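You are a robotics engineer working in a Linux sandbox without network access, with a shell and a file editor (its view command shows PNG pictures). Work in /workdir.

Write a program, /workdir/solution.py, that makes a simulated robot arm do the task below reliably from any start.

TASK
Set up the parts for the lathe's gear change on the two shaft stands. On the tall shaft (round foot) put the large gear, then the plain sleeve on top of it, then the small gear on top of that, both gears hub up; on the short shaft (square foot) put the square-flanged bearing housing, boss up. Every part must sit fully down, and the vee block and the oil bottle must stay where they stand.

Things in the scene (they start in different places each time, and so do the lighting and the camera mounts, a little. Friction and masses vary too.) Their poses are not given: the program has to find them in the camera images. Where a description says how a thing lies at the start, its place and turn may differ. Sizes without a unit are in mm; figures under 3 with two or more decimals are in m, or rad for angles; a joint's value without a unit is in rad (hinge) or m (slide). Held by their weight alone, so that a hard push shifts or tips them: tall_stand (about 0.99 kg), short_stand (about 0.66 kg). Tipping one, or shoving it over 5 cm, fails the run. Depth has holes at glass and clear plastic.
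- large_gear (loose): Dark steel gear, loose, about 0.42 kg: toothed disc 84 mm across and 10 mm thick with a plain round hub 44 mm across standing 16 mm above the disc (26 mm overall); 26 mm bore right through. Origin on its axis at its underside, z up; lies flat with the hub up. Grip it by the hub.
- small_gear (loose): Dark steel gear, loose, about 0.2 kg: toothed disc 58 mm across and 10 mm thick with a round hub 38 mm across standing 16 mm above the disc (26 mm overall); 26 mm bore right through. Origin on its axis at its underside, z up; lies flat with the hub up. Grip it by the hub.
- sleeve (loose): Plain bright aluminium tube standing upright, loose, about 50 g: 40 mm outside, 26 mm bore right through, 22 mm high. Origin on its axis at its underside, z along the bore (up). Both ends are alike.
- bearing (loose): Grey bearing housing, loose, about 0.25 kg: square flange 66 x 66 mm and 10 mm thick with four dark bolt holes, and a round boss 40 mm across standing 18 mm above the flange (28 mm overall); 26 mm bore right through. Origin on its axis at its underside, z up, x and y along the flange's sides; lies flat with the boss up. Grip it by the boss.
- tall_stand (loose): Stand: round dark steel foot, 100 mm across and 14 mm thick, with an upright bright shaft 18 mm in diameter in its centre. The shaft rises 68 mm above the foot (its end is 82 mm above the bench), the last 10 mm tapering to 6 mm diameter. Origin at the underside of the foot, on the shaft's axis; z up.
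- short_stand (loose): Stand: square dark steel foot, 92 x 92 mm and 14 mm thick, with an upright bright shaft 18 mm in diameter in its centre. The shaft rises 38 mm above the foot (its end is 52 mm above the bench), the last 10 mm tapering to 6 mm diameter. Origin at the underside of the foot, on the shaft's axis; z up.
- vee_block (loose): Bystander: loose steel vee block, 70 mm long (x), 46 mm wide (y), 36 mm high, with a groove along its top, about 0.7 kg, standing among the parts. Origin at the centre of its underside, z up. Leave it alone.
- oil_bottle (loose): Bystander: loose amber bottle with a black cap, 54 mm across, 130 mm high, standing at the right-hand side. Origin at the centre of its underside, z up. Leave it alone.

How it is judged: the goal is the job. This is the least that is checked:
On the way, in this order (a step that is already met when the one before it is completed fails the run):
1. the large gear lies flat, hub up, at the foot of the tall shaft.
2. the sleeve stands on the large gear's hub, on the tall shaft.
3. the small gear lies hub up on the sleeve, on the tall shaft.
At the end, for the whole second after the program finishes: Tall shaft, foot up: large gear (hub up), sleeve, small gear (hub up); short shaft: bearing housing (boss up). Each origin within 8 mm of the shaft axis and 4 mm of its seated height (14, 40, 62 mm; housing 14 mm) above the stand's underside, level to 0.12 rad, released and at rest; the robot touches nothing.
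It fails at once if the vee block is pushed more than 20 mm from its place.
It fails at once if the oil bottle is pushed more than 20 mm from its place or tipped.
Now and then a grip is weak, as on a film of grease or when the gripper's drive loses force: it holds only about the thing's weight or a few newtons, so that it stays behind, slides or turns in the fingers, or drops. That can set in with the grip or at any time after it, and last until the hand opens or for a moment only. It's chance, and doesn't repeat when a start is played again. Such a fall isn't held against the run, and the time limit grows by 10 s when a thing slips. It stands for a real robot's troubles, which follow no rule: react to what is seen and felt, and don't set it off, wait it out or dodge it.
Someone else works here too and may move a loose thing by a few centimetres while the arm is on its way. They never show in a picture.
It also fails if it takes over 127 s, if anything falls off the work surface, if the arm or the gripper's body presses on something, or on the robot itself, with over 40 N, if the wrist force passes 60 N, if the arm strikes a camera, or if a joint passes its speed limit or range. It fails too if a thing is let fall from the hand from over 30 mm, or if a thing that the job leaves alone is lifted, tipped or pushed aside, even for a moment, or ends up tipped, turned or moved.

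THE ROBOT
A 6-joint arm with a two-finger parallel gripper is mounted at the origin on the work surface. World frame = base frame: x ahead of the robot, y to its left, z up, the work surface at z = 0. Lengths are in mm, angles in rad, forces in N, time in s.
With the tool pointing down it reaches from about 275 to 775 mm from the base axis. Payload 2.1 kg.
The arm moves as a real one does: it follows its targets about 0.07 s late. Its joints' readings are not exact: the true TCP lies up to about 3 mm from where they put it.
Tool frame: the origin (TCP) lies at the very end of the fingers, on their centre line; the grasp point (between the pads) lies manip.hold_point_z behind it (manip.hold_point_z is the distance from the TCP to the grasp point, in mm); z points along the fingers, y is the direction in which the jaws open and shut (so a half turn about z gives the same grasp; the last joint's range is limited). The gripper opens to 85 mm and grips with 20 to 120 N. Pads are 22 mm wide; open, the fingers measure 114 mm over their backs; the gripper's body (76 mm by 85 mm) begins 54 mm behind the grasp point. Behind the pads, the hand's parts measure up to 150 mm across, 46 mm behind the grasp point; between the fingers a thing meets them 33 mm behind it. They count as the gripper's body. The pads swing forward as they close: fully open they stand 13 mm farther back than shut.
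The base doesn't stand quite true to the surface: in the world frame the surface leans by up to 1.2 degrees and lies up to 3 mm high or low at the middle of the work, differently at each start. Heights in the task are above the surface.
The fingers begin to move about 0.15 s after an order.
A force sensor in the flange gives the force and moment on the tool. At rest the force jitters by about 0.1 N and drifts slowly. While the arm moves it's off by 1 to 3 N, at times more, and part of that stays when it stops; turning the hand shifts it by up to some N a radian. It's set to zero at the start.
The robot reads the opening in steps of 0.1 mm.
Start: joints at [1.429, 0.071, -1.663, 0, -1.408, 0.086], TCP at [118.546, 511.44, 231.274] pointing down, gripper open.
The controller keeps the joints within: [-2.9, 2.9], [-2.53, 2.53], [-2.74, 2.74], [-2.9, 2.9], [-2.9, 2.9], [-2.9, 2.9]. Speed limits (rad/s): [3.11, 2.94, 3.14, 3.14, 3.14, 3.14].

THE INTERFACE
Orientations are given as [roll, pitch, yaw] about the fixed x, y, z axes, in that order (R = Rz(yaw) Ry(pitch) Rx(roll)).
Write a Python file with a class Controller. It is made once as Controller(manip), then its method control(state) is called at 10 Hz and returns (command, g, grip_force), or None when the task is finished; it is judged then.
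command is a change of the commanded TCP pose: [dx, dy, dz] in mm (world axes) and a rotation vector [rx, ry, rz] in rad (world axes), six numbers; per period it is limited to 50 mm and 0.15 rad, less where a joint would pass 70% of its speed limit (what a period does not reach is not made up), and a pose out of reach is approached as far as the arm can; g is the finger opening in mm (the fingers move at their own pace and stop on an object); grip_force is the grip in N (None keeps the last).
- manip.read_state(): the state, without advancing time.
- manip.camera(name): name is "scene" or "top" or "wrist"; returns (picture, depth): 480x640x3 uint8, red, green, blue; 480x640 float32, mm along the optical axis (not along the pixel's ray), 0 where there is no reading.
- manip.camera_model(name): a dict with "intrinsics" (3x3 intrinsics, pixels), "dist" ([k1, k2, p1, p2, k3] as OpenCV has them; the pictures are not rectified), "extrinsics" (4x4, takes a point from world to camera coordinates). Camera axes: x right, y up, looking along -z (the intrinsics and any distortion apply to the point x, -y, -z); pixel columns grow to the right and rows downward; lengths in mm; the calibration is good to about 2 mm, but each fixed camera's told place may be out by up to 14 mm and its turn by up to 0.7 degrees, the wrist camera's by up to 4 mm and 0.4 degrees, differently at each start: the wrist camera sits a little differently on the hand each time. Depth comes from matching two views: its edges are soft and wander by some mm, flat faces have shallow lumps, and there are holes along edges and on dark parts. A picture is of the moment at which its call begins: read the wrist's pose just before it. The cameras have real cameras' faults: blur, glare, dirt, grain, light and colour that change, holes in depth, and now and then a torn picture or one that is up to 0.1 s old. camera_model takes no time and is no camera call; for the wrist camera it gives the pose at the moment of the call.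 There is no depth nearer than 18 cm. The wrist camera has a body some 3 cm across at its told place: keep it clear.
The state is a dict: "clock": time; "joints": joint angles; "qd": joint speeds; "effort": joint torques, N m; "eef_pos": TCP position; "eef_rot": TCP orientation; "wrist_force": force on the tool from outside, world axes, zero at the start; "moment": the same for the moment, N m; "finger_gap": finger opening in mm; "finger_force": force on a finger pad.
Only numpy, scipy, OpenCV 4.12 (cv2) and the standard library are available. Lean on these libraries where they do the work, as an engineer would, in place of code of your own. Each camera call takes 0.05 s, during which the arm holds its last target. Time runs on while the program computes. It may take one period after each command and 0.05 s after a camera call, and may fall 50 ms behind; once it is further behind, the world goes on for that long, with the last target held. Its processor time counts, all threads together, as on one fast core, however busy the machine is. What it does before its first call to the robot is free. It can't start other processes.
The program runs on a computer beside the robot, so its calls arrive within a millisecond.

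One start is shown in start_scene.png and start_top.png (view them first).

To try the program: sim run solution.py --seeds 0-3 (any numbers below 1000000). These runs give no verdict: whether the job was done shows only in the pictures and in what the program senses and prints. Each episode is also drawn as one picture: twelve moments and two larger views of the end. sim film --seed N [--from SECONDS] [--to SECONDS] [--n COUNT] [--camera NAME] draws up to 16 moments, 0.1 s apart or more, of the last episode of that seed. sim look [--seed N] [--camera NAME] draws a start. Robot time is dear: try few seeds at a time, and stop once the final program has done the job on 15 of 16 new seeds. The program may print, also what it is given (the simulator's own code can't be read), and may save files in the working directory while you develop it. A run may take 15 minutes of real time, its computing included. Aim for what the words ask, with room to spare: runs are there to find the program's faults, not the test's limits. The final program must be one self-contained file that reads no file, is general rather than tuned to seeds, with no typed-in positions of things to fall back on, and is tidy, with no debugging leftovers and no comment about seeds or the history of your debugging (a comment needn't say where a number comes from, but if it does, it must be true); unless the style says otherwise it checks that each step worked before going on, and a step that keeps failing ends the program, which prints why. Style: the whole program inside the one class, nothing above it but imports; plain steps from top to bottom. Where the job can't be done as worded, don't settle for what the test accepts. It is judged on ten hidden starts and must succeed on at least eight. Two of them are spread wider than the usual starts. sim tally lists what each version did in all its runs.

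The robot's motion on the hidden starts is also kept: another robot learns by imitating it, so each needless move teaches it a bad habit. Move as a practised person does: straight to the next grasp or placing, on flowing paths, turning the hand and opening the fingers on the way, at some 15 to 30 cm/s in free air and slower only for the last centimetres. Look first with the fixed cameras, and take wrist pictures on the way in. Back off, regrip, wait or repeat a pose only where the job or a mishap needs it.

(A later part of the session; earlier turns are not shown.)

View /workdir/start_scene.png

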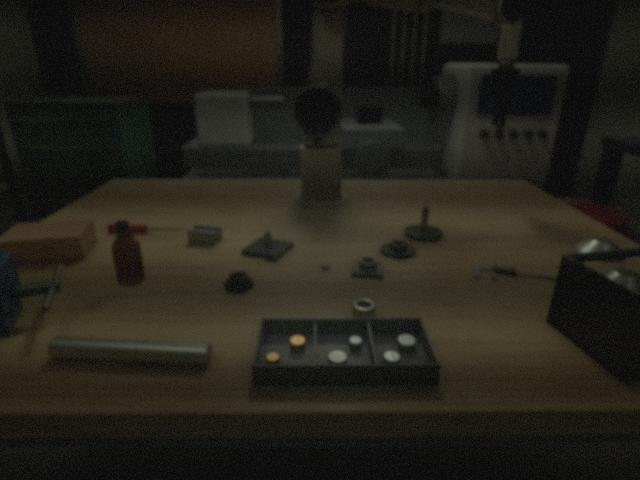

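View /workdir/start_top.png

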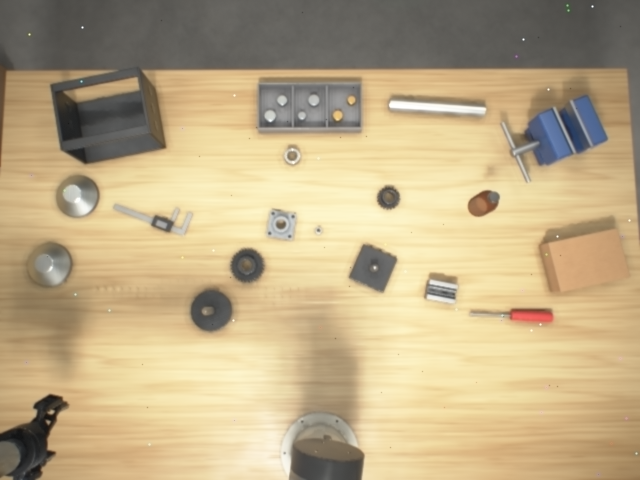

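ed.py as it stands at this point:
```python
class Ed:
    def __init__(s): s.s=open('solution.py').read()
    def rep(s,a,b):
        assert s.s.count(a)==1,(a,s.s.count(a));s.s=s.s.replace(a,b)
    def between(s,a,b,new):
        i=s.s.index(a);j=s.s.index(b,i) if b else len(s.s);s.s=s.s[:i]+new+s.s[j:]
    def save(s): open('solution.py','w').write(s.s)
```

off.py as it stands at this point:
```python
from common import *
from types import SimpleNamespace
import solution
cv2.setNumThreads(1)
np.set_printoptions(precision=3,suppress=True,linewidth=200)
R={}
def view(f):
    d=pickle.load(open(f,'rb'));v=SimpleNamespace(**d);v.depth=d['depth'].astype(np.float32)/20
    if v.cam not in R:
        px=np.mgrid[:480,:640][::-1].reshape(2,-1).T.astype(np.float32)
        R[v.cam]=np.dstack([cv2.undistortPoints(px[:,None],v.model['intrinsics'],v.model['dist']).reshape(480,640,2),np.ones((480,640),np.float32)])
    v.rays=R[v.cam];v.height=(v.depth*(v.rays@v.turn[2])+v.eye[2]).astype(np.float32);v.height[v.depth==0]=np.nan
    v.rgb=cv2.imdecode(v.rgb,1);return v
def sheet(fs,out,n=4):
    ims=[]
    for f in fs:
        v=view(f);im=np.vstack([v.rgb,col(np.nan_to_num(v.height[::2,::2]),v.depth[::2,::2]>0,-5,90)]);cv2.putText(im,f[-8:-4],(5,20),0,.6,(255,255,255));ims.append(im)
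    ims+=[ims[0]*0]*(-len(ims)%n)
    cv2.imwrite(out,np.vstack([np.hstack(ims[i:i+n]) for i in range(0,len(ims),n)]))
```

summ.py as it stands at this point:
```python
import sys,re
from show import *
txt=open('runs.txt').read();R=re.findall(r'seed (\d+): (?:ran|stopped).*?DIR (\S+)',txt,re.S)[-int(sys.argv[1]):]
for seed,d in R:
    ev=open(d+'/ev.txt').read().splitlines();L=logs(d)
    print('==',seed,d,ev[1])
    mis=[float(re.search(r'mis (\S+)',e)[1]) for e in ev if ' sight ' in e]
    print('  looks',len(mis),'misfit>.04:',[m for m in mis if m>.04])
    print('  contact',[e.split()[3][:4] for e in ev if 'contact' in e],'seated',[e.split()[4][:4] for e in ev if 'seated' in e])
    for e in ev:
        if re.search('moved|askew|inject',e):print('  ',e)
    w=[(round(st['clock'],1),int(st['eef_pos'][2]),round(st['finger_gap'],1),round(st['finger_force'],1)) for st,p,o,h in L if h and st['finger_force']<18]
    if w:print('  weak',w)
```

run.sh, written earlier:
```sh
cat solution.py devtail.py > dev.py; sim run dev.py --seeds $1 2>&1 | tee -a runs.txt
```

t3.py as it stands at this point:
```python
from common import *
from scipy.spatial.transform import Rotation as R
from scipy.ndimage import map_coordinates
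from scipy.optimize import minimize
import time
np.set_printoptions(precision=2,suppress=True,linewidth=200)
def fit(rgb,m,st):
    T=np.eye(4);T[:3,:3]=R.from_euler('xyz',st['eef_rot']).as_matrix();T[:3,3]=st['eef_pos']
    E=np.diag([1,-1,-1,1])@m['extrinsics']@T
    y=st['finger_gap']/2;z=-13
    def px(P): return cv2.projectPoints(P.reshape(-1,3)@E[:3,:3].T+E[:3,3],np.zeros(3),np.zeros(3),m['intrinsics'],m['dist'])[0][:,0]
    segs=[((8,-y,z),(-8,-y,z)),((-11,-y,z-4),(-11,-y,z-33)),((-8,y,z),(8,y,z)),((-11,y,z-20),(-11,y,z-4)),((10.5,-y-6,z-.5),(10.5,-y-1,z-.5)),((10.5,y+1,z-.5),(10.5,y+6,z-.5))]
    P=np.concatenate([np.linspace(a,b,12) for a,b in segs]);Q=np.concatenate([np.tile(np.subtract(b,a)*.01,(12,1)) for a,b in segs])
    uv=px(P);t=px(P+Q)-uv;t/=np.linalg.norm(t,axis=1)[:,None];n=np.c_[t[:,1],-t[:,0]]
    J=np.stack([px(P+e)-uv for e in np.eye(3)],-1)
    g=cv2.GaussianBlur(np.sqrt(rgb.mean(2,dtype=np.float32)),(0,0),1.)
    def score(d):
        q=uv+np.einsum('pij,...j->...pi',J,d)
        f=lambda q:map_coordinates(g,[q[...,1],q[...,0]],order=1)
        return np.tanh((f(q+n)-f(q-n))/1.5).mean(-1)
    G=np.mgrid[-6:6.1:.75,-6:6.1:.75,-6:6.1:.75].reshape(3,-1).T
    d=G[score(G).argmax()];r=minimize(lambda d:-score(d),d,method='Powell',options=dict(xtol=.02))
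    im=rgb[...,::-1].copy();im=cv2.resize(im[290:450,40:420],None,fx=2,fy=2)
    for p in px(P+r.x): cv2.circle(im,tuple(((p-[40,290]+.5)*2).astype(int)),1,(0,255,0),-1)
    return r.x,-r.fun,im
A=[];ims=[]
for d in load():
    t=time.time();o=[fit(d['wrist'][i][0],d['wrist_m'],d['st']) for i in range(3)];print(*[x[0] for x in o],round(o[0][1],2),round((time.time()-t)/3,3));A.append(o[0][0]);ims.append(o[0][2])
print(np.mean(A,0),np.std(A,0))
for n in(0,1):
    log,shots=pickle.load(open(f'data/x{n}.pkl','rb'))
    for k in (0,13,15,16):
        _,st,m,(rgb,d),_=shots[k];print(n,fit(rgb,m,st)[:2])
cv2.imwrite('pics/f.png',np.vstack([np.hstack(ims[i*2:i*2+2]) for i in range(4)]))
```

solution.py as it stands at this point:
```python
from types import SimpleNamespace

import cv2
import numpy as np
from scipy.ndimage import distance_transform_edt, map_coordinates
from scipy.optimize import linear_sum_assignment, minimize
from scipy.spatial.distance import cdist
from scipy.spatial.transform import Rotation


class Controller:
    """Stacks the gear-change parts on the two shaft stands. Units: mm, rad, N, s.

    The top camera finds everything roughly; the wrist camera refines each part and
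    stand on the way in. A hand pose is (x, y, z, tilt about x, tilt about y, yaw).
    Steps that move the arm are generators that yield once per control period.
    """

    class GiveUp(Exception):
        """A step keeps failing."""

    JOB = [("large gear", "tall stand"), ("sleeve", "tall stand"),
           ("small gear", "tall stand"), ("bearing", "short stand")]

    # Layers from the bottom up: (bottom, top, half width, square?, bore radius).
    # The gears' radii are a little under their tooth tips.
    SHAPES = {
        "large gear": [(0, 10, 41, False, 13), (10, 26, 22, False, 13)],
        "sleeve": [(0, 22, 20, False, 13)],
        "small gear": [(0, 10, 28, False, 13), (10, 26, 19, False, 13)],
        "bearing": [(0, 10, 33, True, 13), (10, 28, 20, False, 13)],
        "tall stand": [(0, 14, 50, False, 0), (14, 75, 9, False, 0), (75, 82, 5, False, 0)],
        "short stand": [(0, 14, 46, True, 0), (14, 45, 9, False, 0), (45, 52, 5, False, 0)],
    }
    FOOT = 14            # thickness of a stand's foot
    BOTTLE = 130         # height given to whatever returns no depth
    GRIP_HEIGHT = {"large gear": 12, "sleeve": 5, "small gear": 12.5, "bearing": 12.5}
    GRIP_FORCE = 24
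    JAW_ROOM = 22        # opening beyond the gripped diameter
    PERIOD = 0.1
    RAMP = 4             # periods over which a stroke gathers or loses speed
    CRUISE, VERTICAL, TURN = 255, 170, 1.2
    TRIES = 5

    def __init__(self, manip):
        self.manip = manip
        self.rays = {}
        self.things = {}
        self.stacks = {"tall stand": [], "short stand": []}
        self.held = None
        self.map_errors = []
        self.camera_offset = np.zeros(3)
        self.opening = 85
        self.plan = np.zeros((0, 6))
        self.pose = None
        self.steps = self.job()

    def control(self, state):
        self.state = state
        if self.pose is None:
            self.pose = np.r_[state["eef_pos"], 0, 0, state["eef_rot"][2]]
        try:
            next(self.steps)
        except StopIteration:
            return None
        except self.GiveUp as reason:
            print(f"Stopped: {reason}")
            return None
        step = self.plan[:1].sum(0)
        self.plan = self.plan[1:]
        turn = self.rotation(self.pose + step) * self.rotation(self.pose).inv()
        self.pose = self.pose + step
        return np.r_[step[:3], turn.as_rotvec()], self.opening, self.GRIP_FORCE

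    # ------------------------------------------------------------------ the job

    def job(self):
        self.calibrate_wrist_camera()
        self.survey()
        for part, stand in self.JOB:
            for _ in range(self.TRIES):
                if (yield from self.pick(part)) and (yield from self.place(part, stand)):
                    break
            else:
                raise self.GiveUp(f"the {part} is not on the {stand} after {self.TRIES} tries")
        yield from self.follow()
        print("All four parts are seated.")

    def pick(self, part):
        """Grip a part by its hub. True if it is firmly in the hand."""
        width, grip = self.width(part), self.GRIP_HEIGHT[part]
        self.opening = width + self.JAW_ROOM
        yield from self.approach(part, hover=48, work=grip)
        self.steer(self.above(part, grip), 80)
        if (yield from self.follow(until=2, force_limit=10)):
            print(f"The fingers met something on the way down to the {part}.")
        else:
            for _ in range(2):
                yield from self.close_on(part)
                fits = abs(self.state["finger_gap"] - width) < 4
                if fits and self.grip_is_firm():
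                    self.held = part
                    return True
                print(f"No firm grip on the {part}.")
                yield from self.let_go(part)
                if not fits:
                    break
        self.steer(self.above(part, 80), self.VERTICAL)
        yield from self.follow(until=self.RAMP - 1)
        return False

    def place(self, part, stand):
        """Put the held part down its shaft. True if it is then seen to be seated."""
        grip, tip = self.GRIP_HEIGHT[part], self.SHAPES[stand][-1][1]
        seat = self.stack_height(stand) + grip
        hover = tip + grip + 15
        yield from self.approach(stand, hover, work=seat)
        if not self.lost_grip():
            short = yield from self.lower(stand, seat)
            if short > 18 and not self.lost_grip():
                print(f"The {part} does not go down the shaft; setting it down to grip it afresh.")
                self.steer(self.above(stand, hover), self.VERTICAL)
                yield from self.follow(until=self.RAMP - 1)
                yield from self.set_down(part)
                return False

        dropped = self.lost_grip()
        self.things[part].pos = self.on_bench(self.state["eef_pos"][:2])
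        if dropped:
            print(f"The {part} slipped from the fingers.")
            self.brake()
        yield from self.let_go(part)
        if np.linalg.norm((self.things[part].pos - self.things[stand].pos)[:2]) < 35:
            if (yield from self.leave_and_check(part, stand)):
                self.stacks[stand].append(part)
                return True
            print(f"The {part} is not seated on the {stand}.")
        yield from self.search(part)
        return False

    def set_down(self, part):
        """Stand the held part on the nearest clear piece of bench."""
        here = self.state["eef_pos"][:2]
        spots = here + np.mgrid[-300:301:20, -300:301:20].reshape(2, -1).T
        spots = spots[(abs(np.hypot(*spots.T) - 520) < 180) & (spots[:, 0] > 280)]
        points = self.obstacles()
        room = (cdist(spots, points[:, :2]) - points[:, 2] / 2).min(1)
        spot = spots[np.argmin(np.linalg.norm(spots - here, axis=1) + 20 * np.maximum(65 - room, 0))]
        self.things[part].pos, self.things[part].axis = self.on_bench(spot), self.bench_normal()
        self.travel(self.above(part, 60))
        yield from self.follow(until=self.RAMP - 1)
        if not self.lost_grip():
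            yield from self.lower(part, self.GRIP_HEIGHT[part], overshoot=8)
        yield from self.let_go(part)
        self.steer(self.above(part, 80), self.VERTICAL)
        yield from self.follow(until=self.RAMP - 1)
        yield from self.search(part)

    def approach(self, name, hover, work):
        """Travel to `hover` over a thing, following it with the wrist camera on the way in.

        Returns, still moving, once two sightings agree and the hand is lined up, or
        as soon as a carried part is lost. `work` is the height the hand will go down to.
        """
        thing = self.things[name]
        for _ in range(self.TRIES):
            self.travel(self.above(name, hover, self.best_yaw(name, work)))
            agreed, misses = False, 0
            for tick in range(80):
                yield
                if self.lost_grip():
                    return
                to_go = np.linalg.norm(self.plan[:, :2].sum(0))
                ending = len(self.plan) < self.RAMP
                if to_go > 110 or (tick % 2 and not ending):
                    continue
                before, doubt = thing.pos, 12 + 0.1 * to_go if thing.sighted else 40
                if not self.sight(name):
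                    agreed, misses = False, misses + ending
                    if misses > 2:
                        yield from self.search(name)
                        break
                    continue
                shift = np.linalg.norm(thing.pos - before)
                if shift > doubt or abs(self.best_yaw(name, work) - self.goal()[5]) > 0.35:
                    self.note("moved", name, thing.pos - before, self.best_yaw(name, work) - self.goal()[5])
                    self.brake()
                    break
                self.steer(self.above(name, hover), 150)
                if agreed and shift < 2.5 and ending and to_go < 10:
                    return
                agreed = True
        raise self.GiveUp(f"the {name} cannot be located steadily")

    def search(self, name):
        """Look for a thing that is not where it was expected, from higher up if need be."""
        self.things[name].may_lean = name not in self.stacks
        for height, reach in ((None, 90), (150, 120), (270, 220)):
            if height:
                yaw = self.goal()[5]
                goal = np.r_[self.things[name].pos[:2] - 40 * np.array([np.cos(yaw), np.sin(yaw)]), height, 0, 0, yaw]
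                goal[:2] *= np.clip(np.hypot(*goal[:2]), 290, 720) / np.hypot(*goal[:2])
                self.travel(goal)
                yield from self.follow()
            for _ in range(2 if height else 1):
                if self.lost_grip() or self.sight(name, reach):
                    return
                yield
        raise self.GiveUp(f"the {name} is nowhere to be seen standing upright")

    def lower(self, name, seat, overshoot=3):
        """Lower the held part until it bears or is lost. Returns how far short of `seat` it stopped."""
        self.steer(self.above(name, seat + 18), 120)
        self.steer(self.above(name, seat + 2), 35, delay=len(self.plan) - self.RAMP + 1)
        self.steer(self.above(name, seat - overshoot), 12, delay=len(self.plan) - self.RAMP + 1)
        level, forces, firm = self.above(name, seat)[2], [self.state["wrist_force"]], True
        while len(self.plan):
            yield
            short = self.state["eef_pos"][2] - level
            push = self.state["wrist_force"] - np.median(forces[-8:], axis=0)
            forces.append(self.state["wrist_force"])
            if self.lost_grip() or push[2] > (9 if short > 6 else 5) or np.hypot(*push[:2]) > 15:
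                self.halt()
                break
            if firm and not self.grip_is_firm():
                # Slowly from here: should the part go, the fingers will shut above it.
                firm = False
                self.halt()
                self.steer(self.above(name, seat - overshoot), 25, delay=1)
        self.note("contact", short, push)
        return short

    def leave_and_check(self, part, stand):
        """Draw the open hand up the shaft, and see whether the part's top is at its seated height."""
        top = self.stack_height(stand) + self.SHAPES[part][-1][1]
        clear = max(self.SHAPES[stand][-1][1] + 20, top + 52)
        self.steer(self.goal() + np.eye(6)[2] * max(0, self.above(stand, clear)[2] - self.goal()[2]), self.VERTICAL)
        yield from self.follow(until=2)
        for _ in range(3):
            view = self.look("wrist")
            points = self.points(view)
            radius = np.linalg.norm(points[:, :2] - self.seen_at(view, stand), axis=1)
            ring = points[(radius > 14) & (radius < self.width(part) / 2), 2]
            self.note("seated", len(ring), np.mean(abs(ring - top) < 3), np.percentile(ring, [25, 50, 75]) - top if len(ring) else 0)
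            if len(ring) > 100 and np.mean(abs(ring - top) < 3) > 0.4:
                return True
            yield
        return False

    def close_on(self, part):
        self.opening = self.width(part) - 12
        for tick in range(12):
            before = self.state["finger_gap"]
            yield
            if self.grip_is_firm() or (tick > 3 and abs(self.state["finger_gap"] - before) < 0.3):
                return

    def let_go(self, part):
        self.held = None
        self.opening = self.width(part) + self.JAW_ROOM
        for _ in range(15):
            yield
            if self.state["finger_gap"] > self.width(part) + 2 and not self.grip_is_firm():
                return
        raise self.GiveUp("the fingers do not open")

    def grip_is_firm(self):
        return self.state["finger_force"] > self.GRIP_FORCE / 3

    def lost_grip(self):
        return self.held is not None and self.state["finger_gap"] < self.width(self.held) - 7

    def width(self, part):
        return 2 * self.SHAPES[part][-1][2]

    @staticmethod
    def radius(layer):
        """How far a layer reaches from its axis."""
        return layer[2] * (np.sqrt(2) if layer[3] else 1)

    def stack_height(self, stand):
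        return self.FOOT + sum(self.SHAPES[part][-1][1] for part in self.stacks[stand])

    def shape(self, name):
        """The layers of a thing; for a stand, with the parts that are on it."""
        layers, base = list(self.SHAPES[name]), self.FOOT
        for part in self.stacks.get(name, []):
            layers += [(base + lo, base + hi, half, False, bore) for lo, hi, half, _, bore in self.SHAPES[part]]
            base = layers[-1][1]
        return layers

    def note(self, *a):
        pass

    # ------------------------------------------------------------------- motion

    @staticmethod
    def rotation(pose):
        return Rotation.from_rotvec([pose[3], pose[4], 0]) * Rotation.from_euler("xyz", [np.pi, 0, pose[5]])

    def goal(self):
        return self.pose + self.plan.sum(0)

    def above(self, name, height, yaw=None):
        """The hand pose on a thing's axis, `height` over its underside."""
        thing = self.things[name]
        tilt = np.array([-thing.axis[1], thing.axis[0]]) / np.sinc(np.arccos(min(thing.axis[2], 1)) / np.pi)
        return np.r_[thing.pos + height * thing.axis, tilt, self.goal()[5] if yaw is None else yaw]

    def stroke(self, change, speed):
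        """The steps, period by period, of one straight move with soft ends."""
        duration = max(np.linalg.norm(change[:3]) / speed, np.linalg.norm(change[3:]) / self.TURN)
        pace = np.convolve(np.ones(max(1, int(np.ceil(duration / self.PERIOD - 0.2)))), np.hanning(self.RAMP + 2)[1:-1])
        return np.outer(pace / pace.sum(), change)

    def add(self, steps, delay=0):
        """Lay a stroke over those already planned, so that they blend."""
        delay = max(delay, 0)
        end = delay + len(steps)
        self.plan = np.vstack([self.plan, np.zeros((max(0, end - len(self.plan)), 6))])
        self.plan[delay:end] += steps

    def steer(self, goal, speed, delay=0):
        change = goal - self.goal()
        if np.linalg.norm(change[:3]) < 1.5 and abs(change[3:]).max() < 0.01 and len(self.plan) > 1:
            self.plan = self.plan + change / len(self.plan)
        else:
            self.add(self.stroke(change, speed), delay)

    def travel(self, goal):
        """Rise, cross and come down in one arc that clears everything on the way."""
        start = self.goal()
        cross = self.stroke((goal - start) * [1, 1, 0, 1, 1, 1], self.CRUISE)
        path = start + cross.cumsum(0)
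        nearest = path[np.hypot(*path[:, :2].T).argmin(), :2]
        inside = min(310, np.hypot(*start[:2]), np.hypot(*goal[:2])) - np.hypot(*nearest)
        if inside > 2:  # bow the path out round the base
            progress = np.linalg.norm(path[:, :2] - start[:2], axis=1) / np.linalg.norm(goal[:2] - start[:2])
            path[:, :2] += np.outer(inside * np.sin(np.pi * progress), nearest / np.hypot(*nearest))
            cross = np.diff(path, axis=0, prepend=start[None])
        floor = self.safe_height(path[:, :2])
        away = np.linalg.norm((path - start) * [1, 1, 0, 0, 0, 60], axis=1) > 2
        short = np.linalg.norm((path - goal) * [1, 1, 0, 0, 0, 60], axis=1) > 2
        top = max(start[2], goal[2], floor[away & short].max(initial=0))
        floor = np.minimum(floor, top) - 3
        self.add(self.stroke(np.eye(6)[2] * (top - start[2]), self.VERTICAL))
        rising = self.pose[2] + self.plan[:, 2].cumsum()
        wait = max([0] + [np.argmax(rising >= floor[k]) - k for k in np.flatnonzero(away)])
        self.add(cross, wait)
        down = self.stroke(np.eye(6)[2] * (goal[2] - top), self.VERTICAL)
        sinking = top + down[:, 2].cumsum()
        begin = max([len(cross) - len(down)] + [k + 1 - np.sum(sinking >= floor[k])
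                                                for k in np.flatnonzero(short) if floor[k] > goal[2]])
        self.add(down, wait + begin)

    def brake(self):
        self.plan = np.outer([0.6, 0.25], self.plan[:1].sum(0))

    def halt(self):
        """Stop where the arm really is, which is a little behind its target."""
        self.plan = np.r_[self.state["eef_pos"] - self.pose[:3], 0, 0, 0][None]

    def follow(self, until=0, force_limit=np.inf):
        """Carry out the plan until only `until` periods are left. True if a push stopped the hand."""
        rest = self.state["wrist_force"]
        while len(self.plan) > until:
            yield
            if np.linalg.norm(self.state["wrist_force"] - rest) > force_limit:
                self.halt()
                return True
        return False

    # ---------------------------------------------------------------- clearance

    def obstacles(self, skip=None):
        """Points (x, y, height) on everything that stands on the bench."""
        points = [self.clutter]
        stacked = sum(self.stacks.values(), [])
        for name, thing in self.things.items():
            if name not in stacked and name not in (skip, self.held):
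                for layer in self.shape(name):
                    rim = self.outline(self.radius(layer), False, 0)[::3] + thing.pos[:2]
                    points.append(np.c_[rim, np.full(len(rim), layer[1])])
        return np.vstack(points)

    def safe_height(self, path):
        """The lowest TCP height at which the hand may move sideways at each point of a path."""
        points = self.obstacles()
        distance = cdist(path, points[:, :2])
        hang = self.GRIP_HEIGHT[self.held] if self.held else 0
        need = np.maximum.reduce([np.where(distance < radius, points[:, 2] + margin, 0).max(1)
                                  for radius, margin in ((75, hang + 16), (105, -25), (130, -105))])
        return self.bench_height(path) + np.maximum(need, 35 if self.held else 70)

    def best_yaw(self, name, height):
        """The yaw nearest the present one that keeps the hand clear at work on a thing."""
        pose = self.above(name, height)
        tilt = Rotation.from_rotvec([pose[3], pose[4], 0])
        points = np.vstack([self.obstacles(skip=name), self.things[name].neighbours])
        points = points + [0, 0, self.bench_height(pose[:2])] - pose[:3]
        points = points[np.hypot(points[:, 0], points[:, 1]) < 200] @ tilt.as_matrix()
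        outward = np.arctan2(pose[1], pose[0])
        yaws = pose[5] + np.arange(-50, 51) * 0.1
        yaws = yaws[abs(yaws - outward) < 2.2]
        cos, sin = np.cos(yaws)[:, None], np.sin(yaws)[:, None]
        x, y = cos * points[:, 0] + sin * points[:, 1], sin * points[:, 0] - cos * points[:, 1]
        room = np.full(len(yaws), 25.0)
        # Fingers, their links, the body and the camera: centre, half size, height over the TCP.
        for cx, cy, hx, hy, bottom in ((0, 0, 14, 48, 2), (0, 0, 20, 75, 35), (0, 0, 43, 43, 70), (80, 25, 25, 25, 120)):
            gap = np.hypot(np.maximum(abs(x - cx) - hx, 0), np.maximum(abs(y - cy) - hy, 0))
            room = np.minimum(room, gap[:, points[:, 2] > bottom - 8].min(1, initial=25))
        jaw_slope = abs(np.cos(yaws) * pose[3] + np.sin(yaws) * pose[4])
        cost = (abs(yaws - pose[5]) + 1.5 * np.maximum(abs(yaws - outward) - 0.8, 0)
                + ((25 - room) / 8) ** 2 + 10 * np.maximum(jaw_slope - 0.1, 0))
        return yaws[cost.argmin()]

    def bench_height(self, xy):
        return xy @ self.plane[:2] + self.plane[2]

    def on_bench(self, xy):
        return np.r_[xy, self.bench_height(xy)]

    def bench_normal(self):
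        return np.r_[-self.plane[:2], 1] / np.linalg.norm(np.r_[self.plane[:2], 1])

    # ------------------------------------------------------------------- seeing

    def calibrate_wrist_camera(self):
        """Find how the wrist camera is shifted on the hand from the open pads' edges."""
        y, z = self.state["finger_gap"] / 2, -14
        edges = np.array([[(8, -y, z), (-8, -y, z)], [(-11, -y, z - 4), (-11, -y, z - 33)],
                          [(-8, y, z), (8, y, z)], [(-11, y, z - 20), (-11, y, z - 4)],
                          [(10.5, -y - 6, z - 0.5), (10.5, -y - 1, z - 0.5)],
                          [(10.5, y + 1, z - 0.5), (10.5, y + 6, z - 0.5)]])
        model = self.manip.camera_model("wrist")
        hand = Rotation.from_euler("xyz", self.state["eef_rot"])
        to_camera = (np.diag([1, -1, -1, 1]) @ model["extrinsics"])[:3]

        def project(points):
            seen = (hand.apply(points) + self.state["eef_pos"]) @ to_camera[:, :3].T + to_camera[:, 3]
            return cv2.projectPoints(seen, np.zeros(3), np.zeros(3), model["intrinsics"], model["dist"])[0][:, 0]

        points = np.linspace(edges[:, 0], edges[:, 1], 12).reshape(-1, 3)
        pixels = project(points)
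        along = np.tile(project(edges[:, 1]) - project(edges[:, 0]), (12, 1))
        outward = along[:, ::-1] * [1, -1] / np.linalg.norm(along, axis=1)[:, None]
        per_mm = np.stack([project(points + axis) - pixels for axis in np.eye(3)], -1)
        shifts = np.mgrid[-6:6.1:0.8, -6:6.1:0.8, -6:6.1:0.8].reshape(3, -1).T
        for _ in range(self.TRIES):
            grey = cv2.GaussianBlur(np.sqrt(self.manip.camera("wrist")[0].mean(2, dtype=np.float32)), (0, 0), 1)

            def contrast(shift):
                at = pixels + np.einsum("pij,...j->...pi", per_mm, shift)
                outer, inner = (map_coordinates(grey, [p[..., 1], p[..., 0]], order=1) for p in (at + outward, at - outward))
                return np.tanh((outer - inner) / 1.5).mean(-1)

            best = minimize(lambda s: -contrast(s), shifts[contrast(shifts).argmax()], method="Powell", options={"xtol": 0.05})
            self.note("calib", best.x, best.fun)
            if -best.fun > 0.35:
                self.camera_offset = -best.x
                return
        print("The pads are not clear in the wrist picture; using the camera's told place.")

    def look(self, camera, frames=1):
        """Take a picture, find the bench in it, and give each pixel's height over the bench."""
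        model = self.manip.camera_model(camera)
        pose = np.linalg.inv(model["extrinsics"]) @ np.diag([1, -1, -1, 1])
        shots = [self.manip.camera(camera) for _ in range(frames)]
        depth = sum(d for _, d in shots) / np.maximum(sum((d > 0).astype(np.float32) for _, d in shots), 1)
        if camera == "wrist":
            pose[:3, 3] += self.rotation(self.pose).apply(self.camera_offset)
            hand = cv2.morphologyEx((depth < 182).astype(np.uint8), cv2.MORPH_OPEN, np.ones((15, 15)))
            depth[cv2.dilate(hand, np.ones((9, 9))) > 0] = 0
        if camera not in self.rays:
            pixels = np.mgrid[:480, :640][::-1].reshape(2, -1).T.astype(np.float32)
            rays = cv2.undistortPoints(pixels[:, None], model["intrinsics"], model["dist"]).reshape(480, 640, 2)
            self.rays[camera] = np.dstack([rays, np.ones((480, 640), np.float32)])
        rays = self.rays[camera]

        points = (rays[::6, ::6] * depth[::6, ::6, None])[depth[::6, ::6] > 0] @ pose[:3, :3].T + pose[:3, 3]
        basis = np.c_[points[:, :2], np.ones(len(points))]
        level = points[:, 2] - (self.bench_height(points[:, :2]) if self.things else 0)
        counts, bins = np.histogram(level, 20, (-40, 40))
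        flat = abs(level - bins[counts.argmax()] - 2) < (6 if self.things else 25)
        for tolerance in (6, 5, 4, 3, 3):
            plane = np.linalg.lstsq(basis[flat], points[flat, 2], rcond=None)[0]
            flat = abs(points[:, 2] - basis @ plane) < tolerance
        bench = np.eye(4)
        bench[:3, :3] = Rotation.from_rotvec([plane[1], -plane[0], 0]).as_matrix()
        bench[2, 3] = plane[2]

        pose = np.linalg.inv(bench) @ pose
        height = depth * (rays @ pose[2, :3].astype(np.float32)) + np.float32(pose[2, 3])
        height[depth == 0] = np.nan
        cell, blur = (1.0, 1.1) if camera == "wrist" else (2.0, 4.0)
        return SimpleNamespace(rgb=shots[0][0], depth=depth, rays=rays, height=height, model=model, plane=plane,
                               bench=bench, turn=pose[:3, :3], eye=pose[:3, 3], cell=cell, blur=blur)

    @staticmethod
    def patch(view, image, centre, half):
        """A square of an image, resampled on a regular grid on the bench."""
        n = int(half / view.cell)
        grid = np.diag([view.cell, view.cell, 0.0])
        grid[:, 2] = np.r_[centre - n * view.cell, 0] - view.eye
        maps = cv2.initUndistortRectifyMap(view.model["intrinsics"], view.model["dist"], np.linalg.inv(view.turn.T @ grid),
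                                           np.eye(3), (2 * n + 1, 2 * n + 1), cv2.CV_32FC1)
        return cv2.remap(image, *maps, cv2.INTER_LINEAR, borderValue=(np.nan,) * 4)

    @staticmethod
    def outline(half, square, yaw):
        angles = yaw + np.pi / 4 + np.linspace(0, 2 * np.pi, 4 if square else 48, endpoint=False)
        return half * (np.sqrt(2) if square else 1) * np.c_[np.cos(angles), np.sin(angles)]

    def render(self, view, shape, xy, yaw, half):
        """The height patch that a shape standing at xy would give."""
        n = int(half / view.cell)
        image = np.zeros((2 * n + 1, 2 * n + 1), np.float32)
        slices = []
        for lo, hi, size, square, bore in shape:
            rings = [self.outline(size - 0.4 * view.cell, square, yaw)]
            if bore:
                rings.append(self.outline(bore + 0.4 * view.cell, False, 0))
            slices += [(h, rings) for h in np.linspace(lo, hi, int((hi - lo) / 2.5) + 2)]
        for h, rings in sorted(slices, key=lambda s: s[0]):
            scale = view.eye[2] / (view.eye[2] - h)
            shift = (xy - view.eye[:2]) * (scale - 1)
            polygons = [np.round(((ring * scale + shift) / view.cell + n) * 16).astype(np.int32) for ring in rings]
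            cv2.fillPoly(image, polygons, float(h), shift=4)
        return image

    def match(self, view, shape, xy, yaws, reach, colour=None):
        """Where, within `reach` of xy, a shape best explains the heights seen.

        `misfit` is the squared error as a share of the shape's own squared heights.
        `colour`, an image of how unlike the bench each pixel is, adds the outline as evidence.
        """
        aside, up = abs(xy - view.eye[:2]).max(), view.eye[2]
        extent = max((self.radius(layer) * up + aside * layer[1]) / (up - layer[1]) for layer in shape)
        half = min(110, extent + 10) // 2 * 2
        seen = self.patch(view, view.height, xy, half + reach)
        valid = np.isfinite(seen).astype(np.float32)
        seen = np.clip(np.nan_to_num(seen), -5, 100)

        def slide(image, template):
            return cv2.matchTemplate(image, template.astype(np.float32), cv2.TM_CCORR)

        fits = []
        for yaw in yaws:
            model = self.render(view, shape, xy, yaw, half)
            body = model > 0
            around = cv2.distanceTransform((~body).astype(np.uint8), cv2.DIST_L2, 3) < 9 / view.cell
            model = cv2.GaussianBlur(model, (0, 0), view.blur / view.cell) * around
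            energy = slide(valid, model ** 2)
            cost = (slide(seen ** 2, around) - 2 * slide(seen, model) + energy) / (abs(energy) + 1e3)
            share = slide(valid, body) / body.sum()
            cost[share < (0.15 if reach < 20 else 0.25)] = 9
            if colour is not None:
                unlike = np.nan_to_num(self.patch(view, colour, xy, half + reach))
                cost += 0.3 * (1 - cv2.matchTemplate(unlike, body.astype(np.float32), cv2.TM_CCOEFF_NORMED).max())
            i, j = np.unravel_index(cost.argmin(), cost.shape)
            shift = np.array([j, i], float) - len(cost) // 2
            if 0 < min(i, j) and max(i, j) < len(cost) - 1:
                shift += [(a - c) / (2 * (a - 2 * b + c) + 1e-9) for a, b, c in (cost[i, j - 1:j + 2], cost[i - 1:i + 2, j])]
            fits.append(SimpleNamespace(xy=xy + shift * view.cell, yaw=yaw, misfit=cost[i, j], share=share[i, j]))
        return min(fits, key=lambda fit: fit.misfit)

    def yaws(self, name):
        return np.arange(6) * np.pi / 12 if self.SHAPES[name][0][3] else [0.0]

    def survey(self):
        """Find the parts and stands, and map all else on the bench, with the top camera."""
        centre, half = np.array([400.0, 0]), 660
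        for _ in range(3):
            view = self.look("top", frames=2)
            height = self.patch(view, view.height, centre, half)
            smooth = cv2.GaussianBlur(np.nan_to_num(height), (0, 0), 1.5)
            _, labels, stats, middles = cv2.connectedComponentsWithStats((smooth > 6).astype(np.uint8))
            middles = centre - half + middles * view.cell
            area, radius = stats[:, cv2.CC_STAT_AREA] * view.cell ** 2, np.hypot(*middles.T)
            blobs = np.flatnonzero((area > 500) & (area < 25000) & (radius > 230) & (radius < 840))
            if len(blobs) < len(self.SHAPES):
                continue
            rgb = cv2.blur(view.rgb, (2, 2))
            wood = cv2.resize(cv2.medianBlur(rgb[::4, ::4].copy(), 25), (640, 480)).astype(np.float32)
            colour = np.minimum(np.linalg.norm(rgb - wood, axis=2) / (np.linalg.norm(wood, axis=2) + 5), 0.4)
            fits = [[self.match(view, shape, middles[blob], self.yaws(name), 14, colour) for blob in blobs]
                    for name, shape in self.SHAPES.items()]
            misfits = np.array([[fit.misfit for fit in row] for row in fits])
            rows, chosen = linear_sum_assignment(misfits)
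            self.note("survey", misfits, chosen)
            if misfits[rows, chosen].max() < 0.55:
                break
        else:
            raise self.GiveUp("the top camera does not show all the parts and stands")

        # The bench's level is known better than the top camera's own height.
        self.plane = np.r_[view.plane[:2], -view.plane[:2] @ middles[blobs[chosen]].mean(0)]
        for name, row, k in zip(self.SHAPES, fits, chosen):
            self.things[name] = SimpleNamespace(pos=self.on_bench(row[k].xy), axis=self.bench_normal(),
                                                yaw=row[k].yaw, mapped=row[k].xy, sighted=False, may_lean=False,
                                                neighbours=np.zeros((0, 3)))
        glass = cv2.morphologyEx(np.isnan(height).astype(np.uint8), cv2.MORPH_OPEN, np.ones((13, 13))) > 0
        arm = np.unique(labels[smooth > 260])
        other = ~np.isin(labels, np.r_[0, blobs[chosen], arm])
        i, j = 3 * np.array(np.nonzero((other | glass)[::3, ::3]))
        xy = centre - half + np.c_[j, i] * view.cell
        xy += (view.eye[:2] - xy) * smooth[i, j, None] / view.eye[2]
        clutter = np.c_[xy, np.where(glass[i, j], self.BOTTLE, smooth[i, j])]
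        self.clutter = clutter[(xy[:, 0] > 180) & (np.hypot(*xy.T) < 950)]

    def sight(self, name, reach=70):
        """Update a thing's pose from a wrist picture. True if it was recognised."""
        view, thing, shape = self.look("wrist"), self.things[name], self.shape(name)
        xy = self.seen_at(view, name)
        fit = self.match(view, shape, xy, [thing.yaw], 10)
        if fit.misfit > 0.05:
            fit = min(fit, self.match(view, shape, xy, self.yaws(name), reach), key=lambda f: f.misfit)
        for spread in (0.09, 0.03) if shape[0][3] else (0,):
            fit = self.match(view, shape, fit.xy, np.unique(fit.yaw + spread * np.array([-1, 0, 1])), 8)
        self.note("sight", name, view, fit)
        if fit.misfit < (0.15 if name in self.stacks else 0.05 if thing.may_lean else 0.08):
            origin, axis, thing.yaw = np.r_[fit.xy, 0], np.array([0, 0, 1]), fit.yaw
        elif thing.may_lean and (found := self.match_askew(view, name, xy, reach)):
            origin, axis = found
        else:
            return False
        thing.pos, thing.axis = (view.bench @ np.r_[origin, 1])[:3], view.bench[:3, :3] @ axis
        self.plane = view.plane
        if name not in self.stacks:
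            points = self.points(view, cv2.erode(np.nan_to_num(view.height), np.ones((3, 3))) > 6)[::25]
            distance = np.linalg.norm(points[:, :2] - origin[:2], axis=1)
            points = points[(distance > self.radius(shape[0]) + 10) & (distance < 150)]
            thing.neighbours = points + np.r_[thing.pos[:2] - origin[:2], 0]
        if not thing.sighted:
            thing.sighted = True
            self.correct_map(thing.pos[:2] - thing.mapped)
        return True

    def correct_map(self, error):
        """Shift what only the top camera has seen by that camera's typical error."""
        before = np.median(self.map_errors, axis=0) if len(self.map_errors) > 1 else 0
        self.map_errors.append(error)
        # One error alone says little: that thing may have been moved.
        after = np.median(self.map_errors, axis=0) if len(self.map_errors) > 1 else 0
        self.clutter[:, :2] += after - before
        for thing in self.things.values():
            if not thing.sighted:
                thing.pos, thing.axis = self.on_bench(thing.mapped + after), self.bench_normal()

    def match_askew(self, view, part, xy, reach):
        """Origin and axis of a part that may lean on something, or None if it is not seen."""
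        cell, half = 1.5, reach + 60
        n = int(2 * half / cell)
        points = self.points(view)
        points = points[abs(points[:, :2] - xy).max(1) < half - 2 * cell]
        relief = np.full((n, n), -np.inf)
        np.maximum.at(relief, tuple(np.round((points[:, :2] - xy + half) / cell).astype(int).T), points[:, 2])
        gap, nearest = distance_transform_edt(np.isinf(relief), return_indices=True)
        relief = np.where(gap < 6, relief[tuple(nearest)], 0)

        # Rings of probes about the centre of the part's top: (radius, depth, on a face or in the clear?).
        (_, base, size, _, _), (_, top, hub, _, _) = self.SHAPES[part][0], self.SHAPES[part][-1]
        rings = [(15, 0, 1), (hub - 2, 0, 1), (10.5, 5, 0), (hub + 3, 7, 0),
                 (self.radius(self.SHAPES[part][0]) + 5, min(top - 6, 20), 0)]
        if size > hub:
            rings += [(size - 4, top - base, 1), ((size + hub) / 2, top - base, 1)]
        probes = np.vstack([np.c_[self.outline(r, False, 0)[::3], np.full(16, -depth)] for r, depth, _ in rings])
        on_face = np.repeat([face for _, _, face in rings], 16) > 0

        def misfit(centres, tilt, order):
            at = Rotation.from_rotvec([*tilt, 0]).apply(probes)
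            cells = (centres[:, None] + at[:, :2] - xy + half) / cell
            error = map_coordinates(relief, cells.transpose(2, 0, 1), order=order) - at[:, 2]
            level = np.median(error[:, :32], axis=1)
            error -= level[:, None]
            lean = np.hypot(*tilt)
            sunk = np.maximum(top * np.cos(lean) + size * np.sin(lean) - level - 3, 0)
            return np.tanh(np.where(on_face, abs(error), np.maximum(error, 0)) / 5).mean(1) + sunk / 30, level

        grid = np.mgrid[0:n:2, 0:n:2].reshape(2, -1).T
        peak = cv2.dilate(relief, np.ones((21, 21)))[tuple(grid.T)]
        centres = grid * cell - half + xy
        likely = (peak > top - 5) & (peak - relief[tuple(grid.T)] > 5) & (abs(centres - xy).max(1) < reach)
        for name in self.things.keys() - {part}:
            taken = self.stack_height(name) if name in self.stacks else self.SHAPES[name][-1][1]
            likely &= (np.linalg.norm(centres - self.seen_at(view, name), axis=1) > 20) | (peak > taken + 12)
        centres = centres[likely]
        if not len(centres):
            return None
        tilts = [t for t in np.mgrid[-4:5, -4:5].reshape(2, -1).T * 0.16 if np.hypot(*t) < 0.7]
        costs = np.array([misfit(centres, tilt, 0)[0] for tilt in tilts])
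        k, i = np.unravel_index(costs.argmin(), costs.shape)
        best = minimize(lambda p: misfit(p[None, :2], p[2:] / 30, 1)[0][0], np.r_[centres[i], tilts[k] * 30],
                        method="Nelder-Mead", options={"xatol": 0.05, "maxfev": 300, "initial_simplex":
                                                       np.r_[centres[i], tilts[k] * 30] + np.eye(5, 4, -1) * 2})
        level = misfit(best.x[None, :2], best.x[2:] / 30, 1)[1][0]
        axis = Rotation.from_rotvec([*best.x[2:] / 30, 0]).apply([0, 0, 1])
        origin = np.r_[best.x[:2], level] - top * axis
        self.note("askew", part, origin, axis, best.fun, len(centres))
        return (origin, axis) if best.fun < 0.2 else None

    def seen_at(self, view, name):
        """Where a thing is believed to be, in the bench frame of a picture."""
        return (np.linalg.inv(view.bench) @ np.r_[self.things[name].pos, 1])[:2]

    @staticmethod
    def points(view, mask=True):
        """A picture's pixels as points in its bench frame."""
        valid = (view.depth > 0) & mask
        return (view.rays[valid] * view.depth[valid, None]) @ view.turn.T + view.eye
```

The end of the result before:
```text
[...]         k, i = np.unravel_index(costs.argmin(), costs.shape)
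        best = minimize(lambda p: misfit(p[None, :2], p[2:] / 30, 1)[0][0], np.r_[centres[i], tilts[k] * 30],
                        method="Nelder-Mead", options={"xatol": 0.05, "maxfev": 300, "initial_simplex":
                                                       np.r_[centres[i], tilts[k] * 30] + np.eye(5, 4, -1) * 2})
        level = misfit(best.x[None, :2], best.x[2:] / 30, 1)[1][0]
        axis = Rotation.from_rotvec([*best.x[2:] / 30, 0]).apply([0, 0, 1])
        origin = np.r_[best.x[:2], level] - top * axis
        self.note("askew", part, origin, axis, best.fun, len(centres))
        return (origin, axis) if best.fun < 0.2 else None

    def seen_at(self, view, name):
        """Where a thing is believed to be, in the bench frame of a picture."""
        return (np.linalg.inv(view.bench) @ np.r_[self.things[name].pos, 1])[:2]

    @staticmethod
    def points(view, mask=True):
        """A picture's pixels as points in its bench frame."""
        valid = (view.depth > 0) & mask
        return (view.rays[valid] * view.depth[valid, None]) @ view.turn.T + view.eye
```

```bash
cd /workdir; python3 - <<'E'
from ed import *
e=Ed()
e.rep("cv2.dilate(hand, np.ones((9, 9)))","cv2.dilate(hand, np.ones((13, 13)))")
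e.rep("(0.15 if name in self.stacks else","(0.12 if name in self.stacks else")
e.rep("""                if to_go > 110 or (tick % 2 and not ending):
""","""                climbing = self.goal()[2] - self.state["eef_pos"][2] > 20
                if to_go > 110 or climbing or (tick % 2 and not ending):
""")
e.between("        for height, reach in ((None, 90)","            for _ in range(2 if height","""        for height, back, reach in ((None, 0, 90), (150, 40, 120), (330, 0, 240)):
            if height:
                yaw = self.goal()[5]
                xy = self.things[name].pos[:2] - back * np.array([np.cos(yaw), np.sin(yaw)])
                xy *= np.clip(np.hypot(*xy), 300, 680) / np.hypot(*xy)
                self.travel(np.r_[xy, height, 0, 0, yaw])
                yield from self.follow()
""")
e.rep("elif thing.may_lean and (found := self.match_askew(view, name, xy, reach)):","elif thing.may_lean and (found := self.match_askew(view, name, xy, 15) or self.match_askew(view, name, xy, reach)):")
e.rep("""        points = self.points(view)
        points = points[abs(points[:, :2] - xy)""","""        points = self.points(view, view.height > 3)
        points = points[abs(points[:, :2] - xy)""")
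e.rep("""        relief = np.full((n, n), -np.inf)
""","""        relief = np.zeros((n, n))
""")
e.rep("""        gap, nearest = distance_transform_edt(np.isinf(relief), return_indices=True)
        relief = np.where(gap < 6, relief[tuple(nearest)], 0)
""","""        relief = cv2.morphologyEx(relief, cv2.MORPH_CLOSE, np.ones((5, 5)))
""")
e.rep("import distance_transform_edt, map_coordinates","import map_coordinates")
e.between("        for name in self.things.keys() - {part}:","        k, i = np.unravel","""        centres = centres[likely]
        if not len(centres):
            return None
        tilts = [t for t in np.mgrid[-4:5, -4:5].reshape(2, -1).T * 0.16 if np.hypot(*t) < 0.7]
        costs, levels = np.array([misfit(centres, tilt, 0) for tilt in tilts]).transpose(1, 0, 2)
        for name in self.things.keys() - {part}:  # the other parts have rings too
            taken = self.stack_height(name) if name in self.stacks else self.SHAPES[name][-1][1]
            costs[(np.linalg.norm(centres - self.seen_at(view, name), axis=1) < 22) & (levels < taken + 10)] = 1
""")
e.rep("""        best = minimize(lambda p: misfit(p[None, :2], p[2:] / 30, 1)[0][0], np.r_[centres[i], tilts[k] * 30],
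                        method="Nelder-Mead", options={"xatol": 0.05, "maxfev": 300, "initial_simplex":
                                                       np.r_[centres[i], tilts[k] * 30] + np.eye(5, 4, -1) * 2})
""","""        if costs[k, i] > 0.35:
            return None
        start = np.r_[centres[i], tilts[k] * 30]  # tilts scaled to weigh like millimetres
        best = minimize(lambda p: misfit(p[None, :2], p[2:] / 30, 1)[0][0], start, method="Nelder-Mead",
                        options={"xatol": 0.05, "maxfev": 300, "initial_simplex": start + 2 * np.eye(5, 4, -1)})
""")
e.save()
E
cat > t9.py <<'E'
from off import *
import time
class C(solution.Controller):
    def note(s,*a): print('   ',*a)
c=C(None)
for d,n,ks in(('r391336063','large gear',(7,8,9,10,11,12,13)),('r391336063','small gear',(50,51,52,53)),('r391258564','sleeve',(30,31,32,33,34))):
  for k in ks:
    v=view(f'data/{d}/v{k:03}.pkl');c.stacks=v.stacks;c.things=v.things;t=time.time();xy=c.seen_at(v,n)
    r=c.match_askew(v,n,xy,15) or c.match_askew(v,n,xy,120);print(k,n,r is not None,round(time.time()-t,2))
E
python3 t9.py; bash run.sh 30-37 | grep -v drawn; python3 summ.py 8
```

```text
    askew large gear [ 482.137 -169.496   12.952] [ 0.063 -0.248  0.967] 0.09228751908725677 54
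7 large gear True 0.03
    askew large gear [ 486.081 -192.061    8.688] [ 0.056 -0.205  0.977] 0.06569935746239237 1632
8 large gear True 0.36
    askew large gear [ 485.907 -191.618    8.838] [ 0.054 -0.209  0.976] 0.08238129202437146 53
9 large gear True 0.02
    askew large gear [ 486.449 -191.848    8.806] [ 0.056 -0.205  0.977] 0.0887801109562364 51
10 large gear True 0.02
    askew large gear [ 485.957 -191.812    8.769] [ 0.057 -0.207  0.977] 0.10352868910844022 52
11 large gear True 0.02
    askew large gear [ 485.976 -191.779    8.768] [ 0.06  -0.21   0.976] 0.06699593402160153 51
12 large gear True 0.03
    askew large gear [ 485.272 -191.364    8.972] [ 0.06  -0.202  0.978] 0.04780228864442827 50
13 large gear True 0.03
50 small gear False 0.27
51 small gear False 0.27
52 small gear False 0.28
53 small gear False 0.26
30 sleeve False 0.23
31 sleeve False 0.22
32 sleeve False 0.21
33 sleeve False 0.22
34 sleeve False 0.26
seed 30: ran (30.96 s, 0.56 s of it while the program computed)
  peaks (forces smoothed over 0.04 s; joint_speed as a share of its limit): {'wrist_N': 18.26, 'joint_speed': 0.25}
  printed:
    DIR data/r771427211
    All four parts are seated.
seed 31: ran (34.8 s, 0.8 s of it while the program computed)
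  peaks (forces smoothed over 0.04 s; joint_speed as a share of its limit): {'wrist_N': 18.47, 'joint_speed': 0.32}; upsets: ['large_gear was moved 18 mm at 3.6 s']
  printed:
    DIR data/r771451970
    The large gear slipped from the fingers.
    The small gear slipped from the fingers.
    All four parts are seated.
seed 32: ran (28.66 s, 0.61 s of it while the program computed)
  peaks (forces smoothed over 0.04 s; joint_speed as a share of its limit): {'wrist_N': 17.73, 'joint_speed': 0.28}
  printed:
    DIR data/r771402313
    All four parts are seated.
seed 33: ran (28.77 s, 0.57 s of it while the program computed)
  peaks (forces smoothed over 0.04 s; joint_speed as a share of its limit): {'wrist_N': 19.76, 'joint_speed': 0.31}; upsets: ['large_gear was moved 18 mm at 2.1 s']
  printed:
    DIR data/r771450072
    All four parts are seated.
seed 34: ran (30.43 s, 0.58 s of it while the program computed)
  peaks (forces smoothed over 0.04 s; joint_speed as a share of its limit): {'wrist_N': 17.41, 'joint_speed': 0.26}
  printed:
    DIR data/r818357605
    All four parts are seated.
seed 35: ran (30.64 s, 0.64 s of it while the program computed)
  peaks (forces smoothed over 0.04 s; joint_speed as a share of its limit): {'wrist_N': 19.12, 'joint_speed': 0.34}; upsets: ['large_gear was moved 22 mm at 3.7 s']
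  printed:
    DIR data/r821131772
    All four parts are seated.
seed 36: ran (28.87 s, 0.57 s of it while the program computed)
  peaks (forces smoothed over 0.04 s; joint_speed as a share of its limit): {'wrist_N': 13.76, 'joint_speed': 0.28}
  printed:
    DIR data/r836145889
    All four parts are seated.
seed 37: ran (32.24 s, 0.54 s of it while the program computed)
  peaks (forces smoothed over 0.04 s; joint_speed as a share of its limit): {'wrist_N': 16.91, 'joint_speed': 0.23}
  printed:
    DIR data/r862898923
    All four parts are seated.
8 run
== 30 data/r771427211 0.00 survey [0.08 0.2  0.19 0.11 0.05 0.06]
  looks 29 misfit>.04: []
  contact ['0.43', '0.25', '0.26', '0.27'] seated ['0.74', '0.67', '0.65', '0.71']
== 31 data/r771451970 0.00 survey [0.1  0.19 0.12 0.14 0.05 0.06]
  looks 39 misfit>.04: [0.534, 0.809, 0.521]
  contact ['-0.0', '0.06', '-0.0', '0.08'] seated ['0.78', '0.66', '0.75', '0.75']
  weak [(5.6, 11, 42.3, 12.4), (5.7, 22, 37.0, 0.0), (20.9, 16, 36.2, 7.8), (21.0, 27, 33.9, 0.0)]
== 32 data/r771402313 0.00 survey [0.09 0.27 0.14 0.13 0.07 0.1 ]
  looks 30 misfit>.04: [0.059, 0.874, 0.818, 0.293, 0.051, 0.057]
  contact ['1.65', '0.00', '0.02', '3.63'] seated ['0.72', '0.65', '0.68', '0.71']
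== 33 data/r771450072 0.00 survey [0.09 0.17 0.12 0.16 0.05 0.08]
  looks 31 misfit>.04: [0.852, 0.869, 0.278]
  contact ['0.33', '0.15', '0.28', '0.43'] seated ['0.74', '0.65', '0.68', '0.69']
   24.23 moved 30 short stand [ 2.07 -2.2   1.15] -0.4
== 34 data/r818357605 0.00 survey [0.12 0.22 0.15 0.14 0.05 0.06]
  looks 30 misfit>.04: []
  contact ['0.43', '-2.5', '0.25', '0.19'] seated ['0.74', '0.63', '0.69', '0.71']
== 35 data/r821131772 0.00 survey [0.1  0.26 0.13 0.16 0.08 0.06]
  looks 33 misfit>.04: []
  contact ['0.28', '0.33', '0.42', '0.13'] seated ['0.75', '0.67', '0.67', '0.74']
   4.34 moved 3 large gear [-0.54 -1.14  0.11] -0.6000000000000001
== 36 data/r836145889 0.00 survey [0.11 0.22 0.12 0.1  0.06 0.05]
  looks 31 misfit>.04: [0.411]
  contact ['1.78', '0.09', '0.12', '0.20'] seated ['0.74', '0.62', '0.59', '0.70']
== 37 data/r862898923 0.00 survey [0.13 0.19 0.12 0.13 0.06 0.06]
  looks 29 misfit>.04: []
  contact ['0.12', '0.03', '0.13', '0.10'] seated ['0.75', '0.65', '0.66', '0.75']
```

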